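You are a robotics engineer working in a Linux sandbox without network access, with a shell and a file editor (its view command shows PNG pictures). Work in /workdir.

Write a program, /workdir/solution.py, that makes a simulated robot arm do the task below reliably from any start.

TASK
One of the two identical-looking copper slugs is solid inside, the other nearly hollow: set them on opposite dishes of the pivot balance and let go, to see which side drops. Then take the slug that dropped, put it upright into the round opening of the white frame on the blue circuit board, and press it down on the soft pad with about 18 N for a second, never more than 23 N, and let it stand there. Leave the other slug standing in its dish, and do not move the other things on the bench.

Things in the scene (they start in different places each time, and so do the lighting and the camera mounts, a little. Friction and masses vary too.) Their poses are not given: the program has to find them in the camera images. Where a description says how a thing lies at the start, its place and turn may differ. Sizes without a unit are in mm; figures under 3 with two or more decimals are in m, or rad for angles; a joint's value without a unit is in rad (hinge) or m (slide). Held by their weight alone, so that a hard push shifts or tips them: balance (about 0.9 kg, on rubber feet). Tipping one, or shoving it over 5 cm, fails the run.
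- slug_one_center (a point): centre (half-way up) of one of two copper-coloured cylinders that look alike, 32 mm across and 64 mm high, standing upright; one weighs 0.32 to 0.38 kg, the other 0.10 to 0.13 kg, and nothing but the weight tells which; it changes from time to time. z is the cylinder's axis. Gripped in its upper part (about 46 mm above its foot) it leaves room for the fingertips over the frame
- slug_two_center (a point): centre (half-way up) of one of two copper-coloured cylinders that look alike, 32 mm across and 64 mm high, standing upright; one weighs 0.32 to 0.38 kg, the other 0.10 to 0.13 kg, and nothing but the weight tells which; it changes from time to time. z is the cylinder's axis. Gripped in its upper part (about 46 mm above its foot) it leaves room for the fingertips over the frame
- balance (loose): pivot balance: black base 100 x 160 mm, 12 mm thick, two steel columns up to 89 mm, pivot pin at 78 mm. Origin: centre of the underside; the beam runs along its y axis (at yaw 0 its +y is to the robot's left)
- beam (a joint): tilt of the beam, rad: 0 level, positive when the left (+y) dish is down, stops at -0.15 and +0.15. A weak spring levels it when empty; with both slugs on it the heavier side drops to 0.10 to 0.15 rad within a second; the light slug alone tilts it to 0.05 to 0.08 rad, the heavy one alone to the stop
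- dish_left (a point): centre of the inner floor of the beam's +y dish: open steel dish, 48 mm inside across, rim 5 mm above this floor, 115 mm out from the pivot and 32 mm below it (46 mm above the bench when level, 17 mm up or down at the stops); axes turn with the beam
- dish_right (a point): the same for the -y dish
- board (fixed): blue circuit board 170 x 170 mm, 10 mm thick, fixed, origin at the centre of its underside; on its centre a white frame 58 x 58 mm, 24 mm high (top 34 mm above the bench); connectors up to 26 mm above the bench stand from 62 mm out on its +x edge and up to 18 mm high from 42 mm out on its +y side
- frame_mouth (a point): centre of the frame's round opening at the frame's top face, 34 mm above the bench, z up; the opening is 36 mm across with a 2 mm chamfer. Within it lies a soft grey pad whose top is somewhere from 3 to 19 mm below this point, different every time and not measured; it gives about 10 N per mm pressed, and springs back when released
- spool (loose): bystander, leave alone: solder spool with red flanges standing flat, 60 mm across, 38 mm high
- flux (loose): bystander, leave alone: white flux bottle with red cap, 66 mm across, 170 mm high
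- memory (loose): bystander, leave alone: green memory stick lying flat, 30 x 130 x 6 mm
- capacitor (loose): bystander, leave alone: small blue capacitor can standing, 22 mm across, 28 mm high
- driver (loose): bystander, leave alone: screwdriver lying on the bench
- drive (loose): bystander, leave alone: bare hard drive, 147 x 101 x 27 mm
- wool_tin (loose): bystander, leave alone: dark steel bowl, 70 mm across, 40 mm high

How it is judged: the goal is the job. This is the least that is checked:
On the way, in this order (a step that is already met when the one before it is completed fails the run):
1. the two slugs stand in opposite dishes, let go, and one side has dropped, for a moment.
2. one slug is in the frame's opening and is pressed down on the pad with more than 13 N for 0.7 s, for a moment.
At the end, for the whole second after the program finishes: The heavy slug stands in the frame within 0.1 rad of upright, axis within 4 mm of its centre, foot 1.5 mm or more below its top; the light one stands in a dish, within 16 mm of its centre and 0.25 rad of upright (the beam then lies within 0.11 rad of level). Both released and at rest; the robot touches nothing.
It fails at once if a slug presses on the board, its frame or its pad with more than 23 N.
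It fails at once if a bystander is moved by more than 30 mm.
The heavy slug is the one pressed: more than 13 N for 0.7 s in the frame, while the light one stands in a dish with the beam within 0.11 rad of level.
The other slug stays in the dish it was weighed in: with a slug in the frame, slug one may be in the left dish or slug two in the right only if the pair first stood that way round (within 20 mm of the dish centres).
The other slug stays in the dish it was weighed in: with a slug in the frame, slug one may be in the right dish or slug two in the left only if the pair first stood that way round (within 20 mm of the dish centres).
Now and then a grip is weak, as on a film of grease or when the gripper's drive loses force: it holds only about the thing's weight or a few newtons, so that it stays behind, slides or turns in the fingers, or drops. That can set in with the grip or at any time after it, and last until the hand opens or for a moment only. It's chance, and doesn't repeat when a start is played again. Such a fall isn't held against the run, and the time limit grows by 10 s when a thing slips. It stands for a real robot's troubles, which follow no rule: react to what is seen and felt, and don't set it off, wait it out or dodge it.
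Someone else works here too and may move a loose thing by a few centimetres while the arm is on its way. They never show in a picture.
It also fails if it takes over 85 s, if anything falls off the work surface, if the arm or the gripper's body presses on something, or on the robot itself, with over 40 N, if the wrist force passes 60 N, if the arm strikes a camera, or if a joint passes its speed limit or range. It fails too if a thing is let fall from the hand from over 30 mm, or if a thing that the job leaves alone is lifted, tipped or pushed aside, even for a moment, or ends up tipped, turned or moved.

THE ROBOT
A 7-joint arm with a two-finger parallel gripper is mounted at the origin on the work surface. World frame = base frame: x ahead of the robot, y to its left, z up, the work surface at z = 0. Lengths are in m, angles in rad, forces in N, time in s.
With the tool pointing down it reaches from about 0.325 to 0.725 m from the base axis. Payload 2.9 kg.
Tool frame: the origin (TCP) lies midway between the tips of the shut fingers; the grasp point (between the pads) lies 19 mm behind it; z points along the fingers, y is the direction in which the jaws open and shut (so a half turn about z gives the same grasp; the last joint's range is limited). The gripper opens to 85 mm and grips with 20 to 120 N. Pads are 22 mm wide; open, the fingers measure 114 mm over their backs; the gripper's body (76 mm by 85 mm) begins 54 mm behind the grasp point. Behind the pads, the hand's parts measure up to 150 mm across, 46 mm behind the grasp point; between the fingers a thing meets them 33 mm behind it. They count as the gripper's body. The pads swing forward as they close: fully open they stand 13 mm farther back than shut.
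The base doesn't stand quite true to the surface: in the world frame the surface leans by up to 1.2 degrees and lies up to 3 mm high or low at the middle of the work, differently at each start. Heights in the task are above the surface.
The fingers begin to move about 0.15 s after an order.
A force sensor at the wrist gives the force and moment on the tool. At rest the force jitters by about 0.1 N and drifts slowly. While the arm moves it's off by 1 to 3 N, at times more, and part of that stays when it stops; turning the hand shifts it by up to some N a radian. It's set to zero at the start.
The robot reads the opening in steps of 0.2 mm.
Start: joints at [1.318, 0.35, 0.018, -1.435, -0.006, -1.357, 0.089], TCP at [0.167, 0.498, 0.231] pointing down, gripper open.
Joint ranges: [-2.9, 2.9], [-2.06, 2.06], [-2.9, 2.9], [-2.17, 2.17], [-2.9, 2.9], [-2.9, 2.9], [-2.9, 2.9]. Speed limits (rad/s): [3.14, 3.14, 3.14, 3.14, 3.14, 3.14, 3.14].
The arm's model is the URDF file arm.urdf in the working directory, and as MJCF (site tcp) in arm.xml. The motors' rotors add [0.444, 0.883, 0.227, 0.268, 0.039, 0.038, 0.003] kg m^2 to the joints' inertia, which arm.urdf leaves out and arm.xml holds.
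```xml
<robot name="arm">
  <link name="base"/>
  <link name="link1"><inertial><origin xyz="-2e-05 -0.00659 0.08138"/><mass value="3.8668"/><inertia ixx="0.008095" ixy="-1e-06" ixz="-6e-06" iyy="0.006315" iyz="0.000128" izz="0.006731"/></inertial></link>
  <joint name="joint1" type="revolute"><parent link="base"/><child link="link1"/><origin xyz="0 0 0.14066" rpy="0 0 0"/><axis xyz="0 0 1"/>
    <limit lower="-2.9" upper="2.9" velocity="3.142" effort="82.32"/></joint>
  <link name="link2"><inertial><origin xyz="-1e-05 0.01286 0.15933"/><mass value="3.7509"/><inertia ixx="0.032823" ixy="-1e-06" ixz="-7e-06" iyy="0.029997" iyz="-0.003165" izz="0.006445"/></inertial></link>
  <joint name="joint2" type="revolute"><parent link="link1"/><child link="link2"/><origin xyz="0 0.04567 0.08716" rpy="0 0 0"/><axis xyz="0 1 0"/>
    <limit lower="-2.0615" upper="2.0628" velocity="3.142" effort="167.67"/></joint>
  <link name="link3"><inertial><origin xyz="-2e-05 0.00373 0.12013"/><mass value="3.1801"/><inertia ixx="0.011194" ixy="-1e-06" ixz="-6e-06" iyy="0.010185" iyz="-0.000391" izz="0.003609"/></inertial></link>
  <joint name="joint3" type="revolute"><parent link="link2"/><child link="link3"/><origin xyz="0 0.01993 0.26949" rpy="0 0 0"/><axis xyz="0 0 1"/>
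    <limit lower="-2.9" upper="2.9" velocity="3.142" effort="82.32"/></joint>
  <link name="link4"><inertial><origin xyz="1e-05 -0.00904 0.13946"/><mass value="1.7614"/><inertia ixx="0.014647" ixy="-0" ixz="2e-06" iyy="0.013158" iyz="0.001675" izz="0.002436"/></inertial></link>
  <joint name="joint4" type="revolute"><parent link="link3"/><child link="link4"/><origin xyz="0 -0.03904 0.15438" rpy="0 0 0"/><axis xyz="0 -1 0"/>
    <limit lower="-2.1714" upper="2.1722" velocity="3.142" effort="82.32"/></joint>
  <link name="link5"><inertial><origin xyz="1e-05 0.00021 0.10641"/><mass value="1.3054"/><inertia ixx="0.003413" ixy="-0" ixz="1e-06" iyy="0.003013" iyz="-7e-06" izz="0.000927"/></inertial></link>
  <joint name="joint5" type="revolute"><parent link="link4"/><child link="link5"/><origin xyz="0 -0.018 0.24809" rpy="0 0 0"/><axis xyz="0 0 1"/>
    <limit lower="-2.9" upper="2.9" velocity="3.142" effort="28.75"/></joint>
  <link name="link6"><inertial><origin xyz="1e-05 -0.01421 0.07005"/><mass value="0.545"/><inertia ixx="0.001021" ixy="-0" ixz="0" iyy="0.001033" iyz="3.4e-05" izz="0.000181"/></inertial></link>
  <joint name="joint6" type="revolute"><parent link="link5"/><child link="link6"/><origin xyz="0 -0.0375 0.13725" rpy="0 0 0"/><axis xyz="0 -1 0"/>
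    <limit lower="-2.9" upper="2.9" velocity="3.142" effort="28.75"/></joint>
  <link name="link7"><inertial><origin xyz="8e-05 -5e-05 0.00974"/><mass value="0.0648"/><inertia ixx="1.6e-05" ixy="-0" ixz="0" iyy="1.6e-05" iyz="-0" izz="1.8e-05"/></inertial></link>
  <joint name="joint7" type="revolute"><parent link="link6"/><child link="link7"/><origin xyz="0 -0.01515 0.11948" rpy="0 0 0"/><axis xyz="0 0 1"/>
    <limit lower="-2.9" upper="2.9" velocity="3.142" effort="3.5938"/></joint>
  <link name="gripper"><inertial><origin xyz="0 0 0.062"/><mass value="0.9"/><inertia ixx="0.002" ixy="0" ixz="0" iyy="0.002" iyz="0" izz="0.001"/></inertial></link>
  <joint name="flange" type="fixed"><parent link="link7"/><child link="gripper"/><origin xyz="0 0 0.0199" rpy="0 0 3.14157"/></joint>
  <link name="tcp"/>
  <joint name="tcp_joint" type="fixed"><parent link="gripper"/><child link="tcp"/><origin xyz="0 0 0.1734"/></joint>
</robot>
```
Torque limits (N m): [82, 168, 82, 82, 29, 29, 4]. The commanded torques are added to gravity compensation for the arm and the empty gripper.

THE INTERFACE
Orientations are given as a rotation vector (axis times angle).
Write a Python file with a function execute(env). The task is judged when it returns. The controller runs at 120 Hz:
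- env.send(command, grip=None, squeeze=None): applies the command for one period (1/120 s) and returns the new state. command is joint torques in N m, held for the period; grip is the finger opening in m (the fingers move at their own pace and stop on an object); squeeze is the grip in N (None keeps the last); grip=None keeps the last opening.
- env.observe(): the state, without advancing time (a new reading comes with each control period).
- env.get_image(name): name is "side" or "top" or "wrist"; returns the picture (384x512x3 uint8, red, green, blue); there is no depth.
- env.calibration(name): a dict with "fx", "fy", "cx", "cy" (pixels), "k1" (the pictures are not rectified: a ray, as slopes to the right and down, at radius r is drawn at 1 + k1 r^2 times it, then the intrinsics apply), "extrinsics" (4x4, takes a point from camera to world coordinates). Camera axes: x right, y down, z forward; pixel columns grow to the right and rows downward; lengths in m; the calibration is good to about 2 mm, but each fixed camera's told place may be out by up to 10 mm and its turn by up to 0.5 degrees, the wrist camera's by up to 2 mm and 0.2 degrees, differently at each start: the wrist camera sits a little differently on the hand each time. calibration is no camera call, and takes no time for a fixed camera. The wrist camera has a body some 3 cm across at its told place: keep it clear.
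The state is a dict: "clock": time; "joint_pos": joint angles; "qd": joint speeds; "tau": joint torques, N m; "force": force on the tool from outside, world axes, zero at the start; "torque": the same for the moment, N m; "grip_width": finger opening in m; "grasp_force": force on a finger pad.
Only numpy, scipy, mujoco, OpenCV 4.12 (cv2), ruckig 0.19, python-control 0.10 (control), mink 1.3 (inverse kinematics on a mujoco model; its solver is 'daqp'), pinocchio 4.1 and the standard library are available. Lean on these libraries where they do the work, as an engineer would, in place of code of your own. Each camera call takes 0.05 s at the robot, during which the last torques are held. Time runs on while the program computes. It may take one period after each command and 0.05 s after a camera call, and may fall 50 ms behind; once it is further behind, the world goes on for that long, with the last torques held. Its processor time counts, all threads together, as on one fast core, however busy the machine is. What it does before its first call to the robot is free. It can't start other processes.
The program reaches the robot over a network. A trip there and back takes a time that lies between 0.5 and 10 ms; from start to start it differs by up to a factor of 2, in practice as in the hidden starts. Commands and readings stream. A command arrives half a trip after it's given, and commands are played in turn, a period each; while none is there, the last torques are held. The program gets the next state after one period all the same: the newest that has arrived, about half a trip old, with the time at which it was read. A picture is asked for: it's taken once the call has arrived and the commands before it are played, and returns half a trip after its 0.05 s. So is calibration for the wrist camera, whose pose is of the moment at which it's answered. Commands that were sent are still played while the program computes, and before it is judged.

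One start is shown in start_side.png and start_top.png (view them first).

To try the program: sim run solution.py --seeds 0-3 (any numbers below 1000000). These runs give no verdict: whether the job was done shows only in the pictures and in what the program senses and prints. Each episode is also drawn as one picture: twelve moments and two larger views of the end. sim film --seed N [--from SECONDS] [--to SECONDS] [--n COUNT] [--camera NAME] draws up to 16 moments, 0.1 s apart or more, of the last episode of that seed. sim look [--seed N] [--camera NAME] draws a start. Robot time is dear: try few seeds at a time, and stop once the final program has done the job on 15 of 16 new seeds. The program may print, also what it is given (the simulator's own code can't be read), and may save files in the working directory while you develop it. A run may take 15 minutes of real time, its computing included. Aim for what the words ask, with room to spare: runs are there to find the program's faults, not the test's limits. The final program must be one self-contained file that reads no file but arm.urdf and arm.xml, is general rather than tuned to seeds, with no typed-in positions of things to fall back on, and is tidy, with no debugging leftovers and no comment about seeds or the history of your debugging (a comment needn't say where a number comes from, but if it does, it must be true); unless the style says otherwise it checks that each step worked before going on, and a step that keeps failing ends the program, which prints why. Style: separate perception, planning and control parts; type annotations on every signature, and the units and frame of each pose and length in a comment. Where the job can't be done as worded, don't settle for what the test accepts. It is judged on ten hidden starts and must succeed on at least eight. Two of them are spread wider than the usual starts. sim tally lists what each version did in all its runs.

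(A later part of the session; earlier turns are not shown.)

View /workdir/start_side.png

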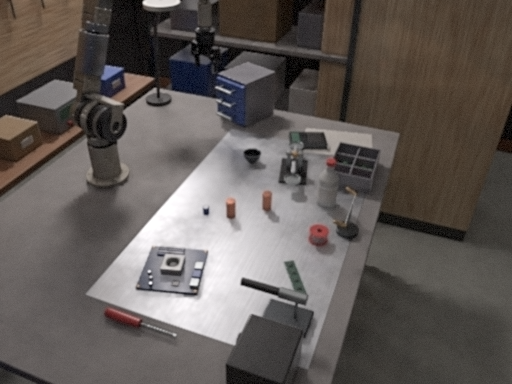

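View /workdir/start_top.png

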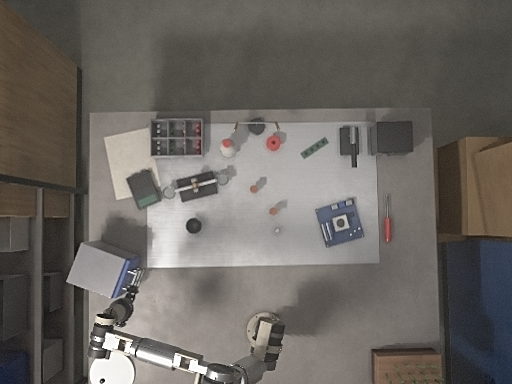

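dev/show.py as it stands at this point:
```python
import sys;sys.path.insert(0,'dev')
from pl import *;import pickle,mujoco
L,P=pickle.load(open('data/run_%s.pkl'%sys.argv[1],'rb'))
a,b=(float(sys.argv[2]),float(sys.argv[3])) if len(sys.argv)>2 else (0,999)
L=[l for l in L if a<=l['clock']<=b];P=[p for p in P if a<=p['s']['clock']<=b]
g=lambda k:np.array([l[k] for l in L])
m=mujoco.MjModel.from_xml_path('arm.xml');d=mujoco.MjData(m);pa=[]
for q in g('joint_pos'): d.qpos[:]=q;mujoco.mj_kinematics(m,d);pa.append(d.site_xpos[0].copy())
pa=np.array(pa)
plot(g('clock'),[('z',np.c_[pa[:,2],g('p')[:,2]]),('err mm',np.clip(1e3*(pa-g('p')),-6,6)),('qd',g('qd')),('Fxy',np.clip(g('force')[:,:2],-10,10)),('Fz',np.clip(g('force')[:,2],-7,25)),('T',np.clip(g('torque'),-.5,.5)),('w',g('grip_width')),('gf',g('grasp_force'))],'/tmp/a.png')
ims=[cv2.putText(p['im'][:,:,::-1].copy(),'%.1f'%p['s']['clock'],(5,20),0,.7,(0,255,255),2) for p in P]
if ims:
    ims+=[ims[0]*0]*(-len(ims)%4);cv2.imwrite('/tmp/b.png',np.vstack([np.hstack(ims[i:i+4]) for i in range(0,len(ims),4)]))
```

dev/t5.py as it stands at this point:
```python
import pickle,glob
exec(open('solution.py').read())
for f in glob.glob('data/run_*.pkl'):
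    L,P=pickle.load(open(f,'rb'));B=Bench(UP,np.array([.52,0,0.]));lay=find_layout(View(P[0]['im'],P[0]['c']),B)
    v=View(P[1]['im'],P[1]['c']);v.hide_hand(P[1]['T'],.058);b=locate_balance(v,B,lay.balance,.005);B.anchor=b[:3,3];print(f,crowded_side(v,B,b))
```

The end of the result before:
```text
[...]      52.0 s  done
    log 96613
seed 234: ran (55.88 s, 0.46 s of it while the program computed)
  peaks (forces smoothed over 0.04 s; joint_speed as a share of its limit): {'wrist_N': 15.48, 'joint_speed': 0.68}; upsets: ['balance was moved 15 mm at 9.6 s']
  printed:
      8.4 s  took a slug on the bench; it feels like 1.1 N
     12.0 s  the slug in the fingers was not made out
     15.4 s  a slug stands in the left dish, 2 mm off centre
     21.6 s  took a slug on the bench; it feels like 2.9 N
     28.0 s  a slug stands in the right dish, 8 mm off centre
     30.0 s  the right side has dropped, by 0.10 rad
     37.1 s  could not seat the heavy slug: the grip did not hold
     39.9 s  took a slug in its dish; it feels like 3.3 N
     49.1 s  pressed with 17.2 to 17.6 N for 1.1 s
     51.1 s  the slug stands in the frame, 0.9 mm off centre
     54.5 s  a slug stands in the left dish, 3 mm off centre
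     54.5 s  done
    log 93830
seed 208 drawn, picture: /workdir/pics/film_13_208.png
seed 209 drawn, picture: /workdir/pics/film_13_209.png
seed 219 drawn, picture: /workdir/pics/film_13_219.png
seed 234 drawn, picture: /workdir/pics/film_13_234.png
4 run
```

```bash
cd /workdir; cat > dev/t6.py <<'E'
import pickle,glob,sys
exec(open('solution.py').read())
np.set_printoptions(precision=1,suppress=True,linewidth=150)
ims=[]
for f in (['data/run_%s.pkl'%k for k in sys.argv[1:]] or sorted(glob.glob('data/run_*.pkl'))):
    L,P=pickle.load(open(f,'rb'));h=USUAL_HOLD;print(f)
    for p in P:
        if p['n']!='wrist':continue
        if not .027<p['s']['grip_width']<.035: h=USUAL_HOLD;continue
        v=View(p['im'],p['c']);T=p['T'];s,su=fit_slug(v,T@h,(0.0015, 0.002, 0.004, 0.005, 0.02),(5,3,3));n=locate_held_slug(v,T,h)
        print('  %.1f'%p['s']['clock'],(np.linalg.inv(T)@s)[:3,3]*1e3,round(su,2),round(copper_share(v,v.silhouette(apply(s,SLUG_FACE))),2),None if n is None else (n[:3,3]*1e3,round(n[0,2],3),round(slip_between(h,n)*1e3,1)))
        if n is not None:h=n
        im=cv2.resize(p['im'][160:360,200:350,::-1],None,fx=2,fy=2,interpolation=cv2.INTER_CUBIC)
        c=v.project(apply(T@h,SLUG_HULL));m,_=trace_outline(c,50)
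        for q in m@c: cv2.circle(im,tuple(((q-(200,160))*2+1).astype(int)),1,(0,255,0),-1)
        ims.append(cv2.putText(im,'%.1f'%p['s']['clock'],(5,20),0,.7,(0,255,255),2))
ims+=[ims[0]*0]*(-len(ims)%6);cv2.imwrite('/tmp/b.png',np.vstack([np.hstack(ims[i:i+6]) for i in range(0,len(ims),6)]))
E
python dev/t6.py 96613 93830; cp /tmp/b.png /tmp/c.png; python dev/show.py 93830 20 40
```

View /tmp/c.png

View /tmp/b.png

View /tmp/a.png

```text
data/run_96613.pkl
  7.2 [-0.8  0.8 29.5] 0.79 1.0 (array([-0.8,  0.8, 29.5]), np.float64(-0.002), 1.2)
  8.1 [-1.1  0.9 30. ] 0.72 1.0 (array([-1.1,  0.9, 30. ]), np.float64(-0.004), 0.6)
  10.2 [-1.5  1.  30.2] 0.74 1.0 (array([-1.5,  1. , 30.2]), np.float64(-0.006), 0.5)
  11.4 [-1.2  1.  30.4] 0.74 1.0 (array([-1.2,  1. , 30.4]), np.float64(-0.011), 0.4)
  20.7 [ 0.3  0.4 29.2] 0.95 1.0 (array([ 0.3,  0.4, 29.2]), np.float64(-0.011), 0.6)
  21.5 [ 0.9  0.5 29.5] 0.98 1.0 (array([ 0.9,  0.5, 29.5]), np.float64(-0.024), 0.6)
  25.0 [ 0.   0.5 29. ] 0.95 1.0 (array([ 0. ,  0.5, 29. ]), np.float64(-0.011), 0.5)
  25.8 [ 0.4  0.4 29.3] 0.96 1.0 (array([ 0.4,  0.4, 29.3]), np.float64(-0.021), 0.4)
  28.0 [ 0.4  0.4 29.8] 0.93 1.0 (array([ 0.4,  0.4, 29.8]), np.float64(-0.028), 0.6)
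  36.7 [-0.8  0.9 29.1] 0.77 0.84 (array([-0.8,  0.9, 29.1]), np.float64(-0.0), 1.2)
  37.8 [-1.3  1.  29.4] 0.78 0.76 (array([-1.3,  1. , 29.4]), np.float64(-0.001), 0.5)
  41.4 [ 0.4  0.7 28.7] 0.82 1.0 (array([ 0.4,  0.7, 28.7]), np.float64(-0.018), 1.9)
  42.4 [ 1.1  0.5 28.4] 0.82 0.99 (array([ 1.1,  0.5, 28.4]), np.float64(-0.026), 0.8)
data/run_93830.pkl
  7.6 [-0.8  1.3 29.1] 0.74 0.98 (array([-0.8,  1.3, 29.1]), np.float64(-0.003), 1.5)
  8.4 [-1.1  1.4 29.7] 0.73 0.99 (array([-1.1,  1.4, 29.7]), np.float64(-0.006), 0.7)
  10.4 [-1.   1.4 29.7] 0.74 0.65 (array([-1. ,  1.4, 29.7]), np.float64(-0.008), 0.1)
  12.0 [-1.5  1.5 29.9] 0.75 0.45 None
  20.9 [ 0.3  0.7 28.2] 0.76 0.99 (array([ 0.3,  0.7, 28.2]), np.float64(-0.012), 1.1)
  21.6 [ 0.7  0.8 28.5] 0.74 0.99 (array([ 0.7,  0.8, 28.5]), np.float64(-0.023), 0.5)
  23.9 [ 0.5  1.1 29.4] 0.76 0.99 (array([ 0.5,  1.1, 29.4]), np.float64(-0.03), 1.0)
  33.8 [-0.6  1.3 28.3] 0.74 0.97 (array([-0.6,  1.3, 28.3]), np.float64(-0.003), 1.6)
  35.0 [-0.8  1.2 30.2] 0.49 0.8 (array([-23.6,   1.5,  31.4]), np.float64(0.408), 23.2)
  38.8 [-0.3  1.  27.5] 0.78 0.96 (array([-0.3,  1. , 27.5]), np.float64(-0.004), 1.8)
  39.9 [-0.5  1.2 28.1] 0.74 0.96 (array([-0.5,  1.2, 28.1]), np.float64(-0.009), 0.6)
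  42.5 [ 0.9  1.3 27.7] 0.67 0.99 (array([ 0.8,  1.4, 28.6]), np.float64(-0.035), 1.4)
  43.6 [ 0.7  1.4 28.7] 0.74 0.99 (array([ 0.7,  1.4, 28.7]), np.float64(-0.035), 0.2)
```

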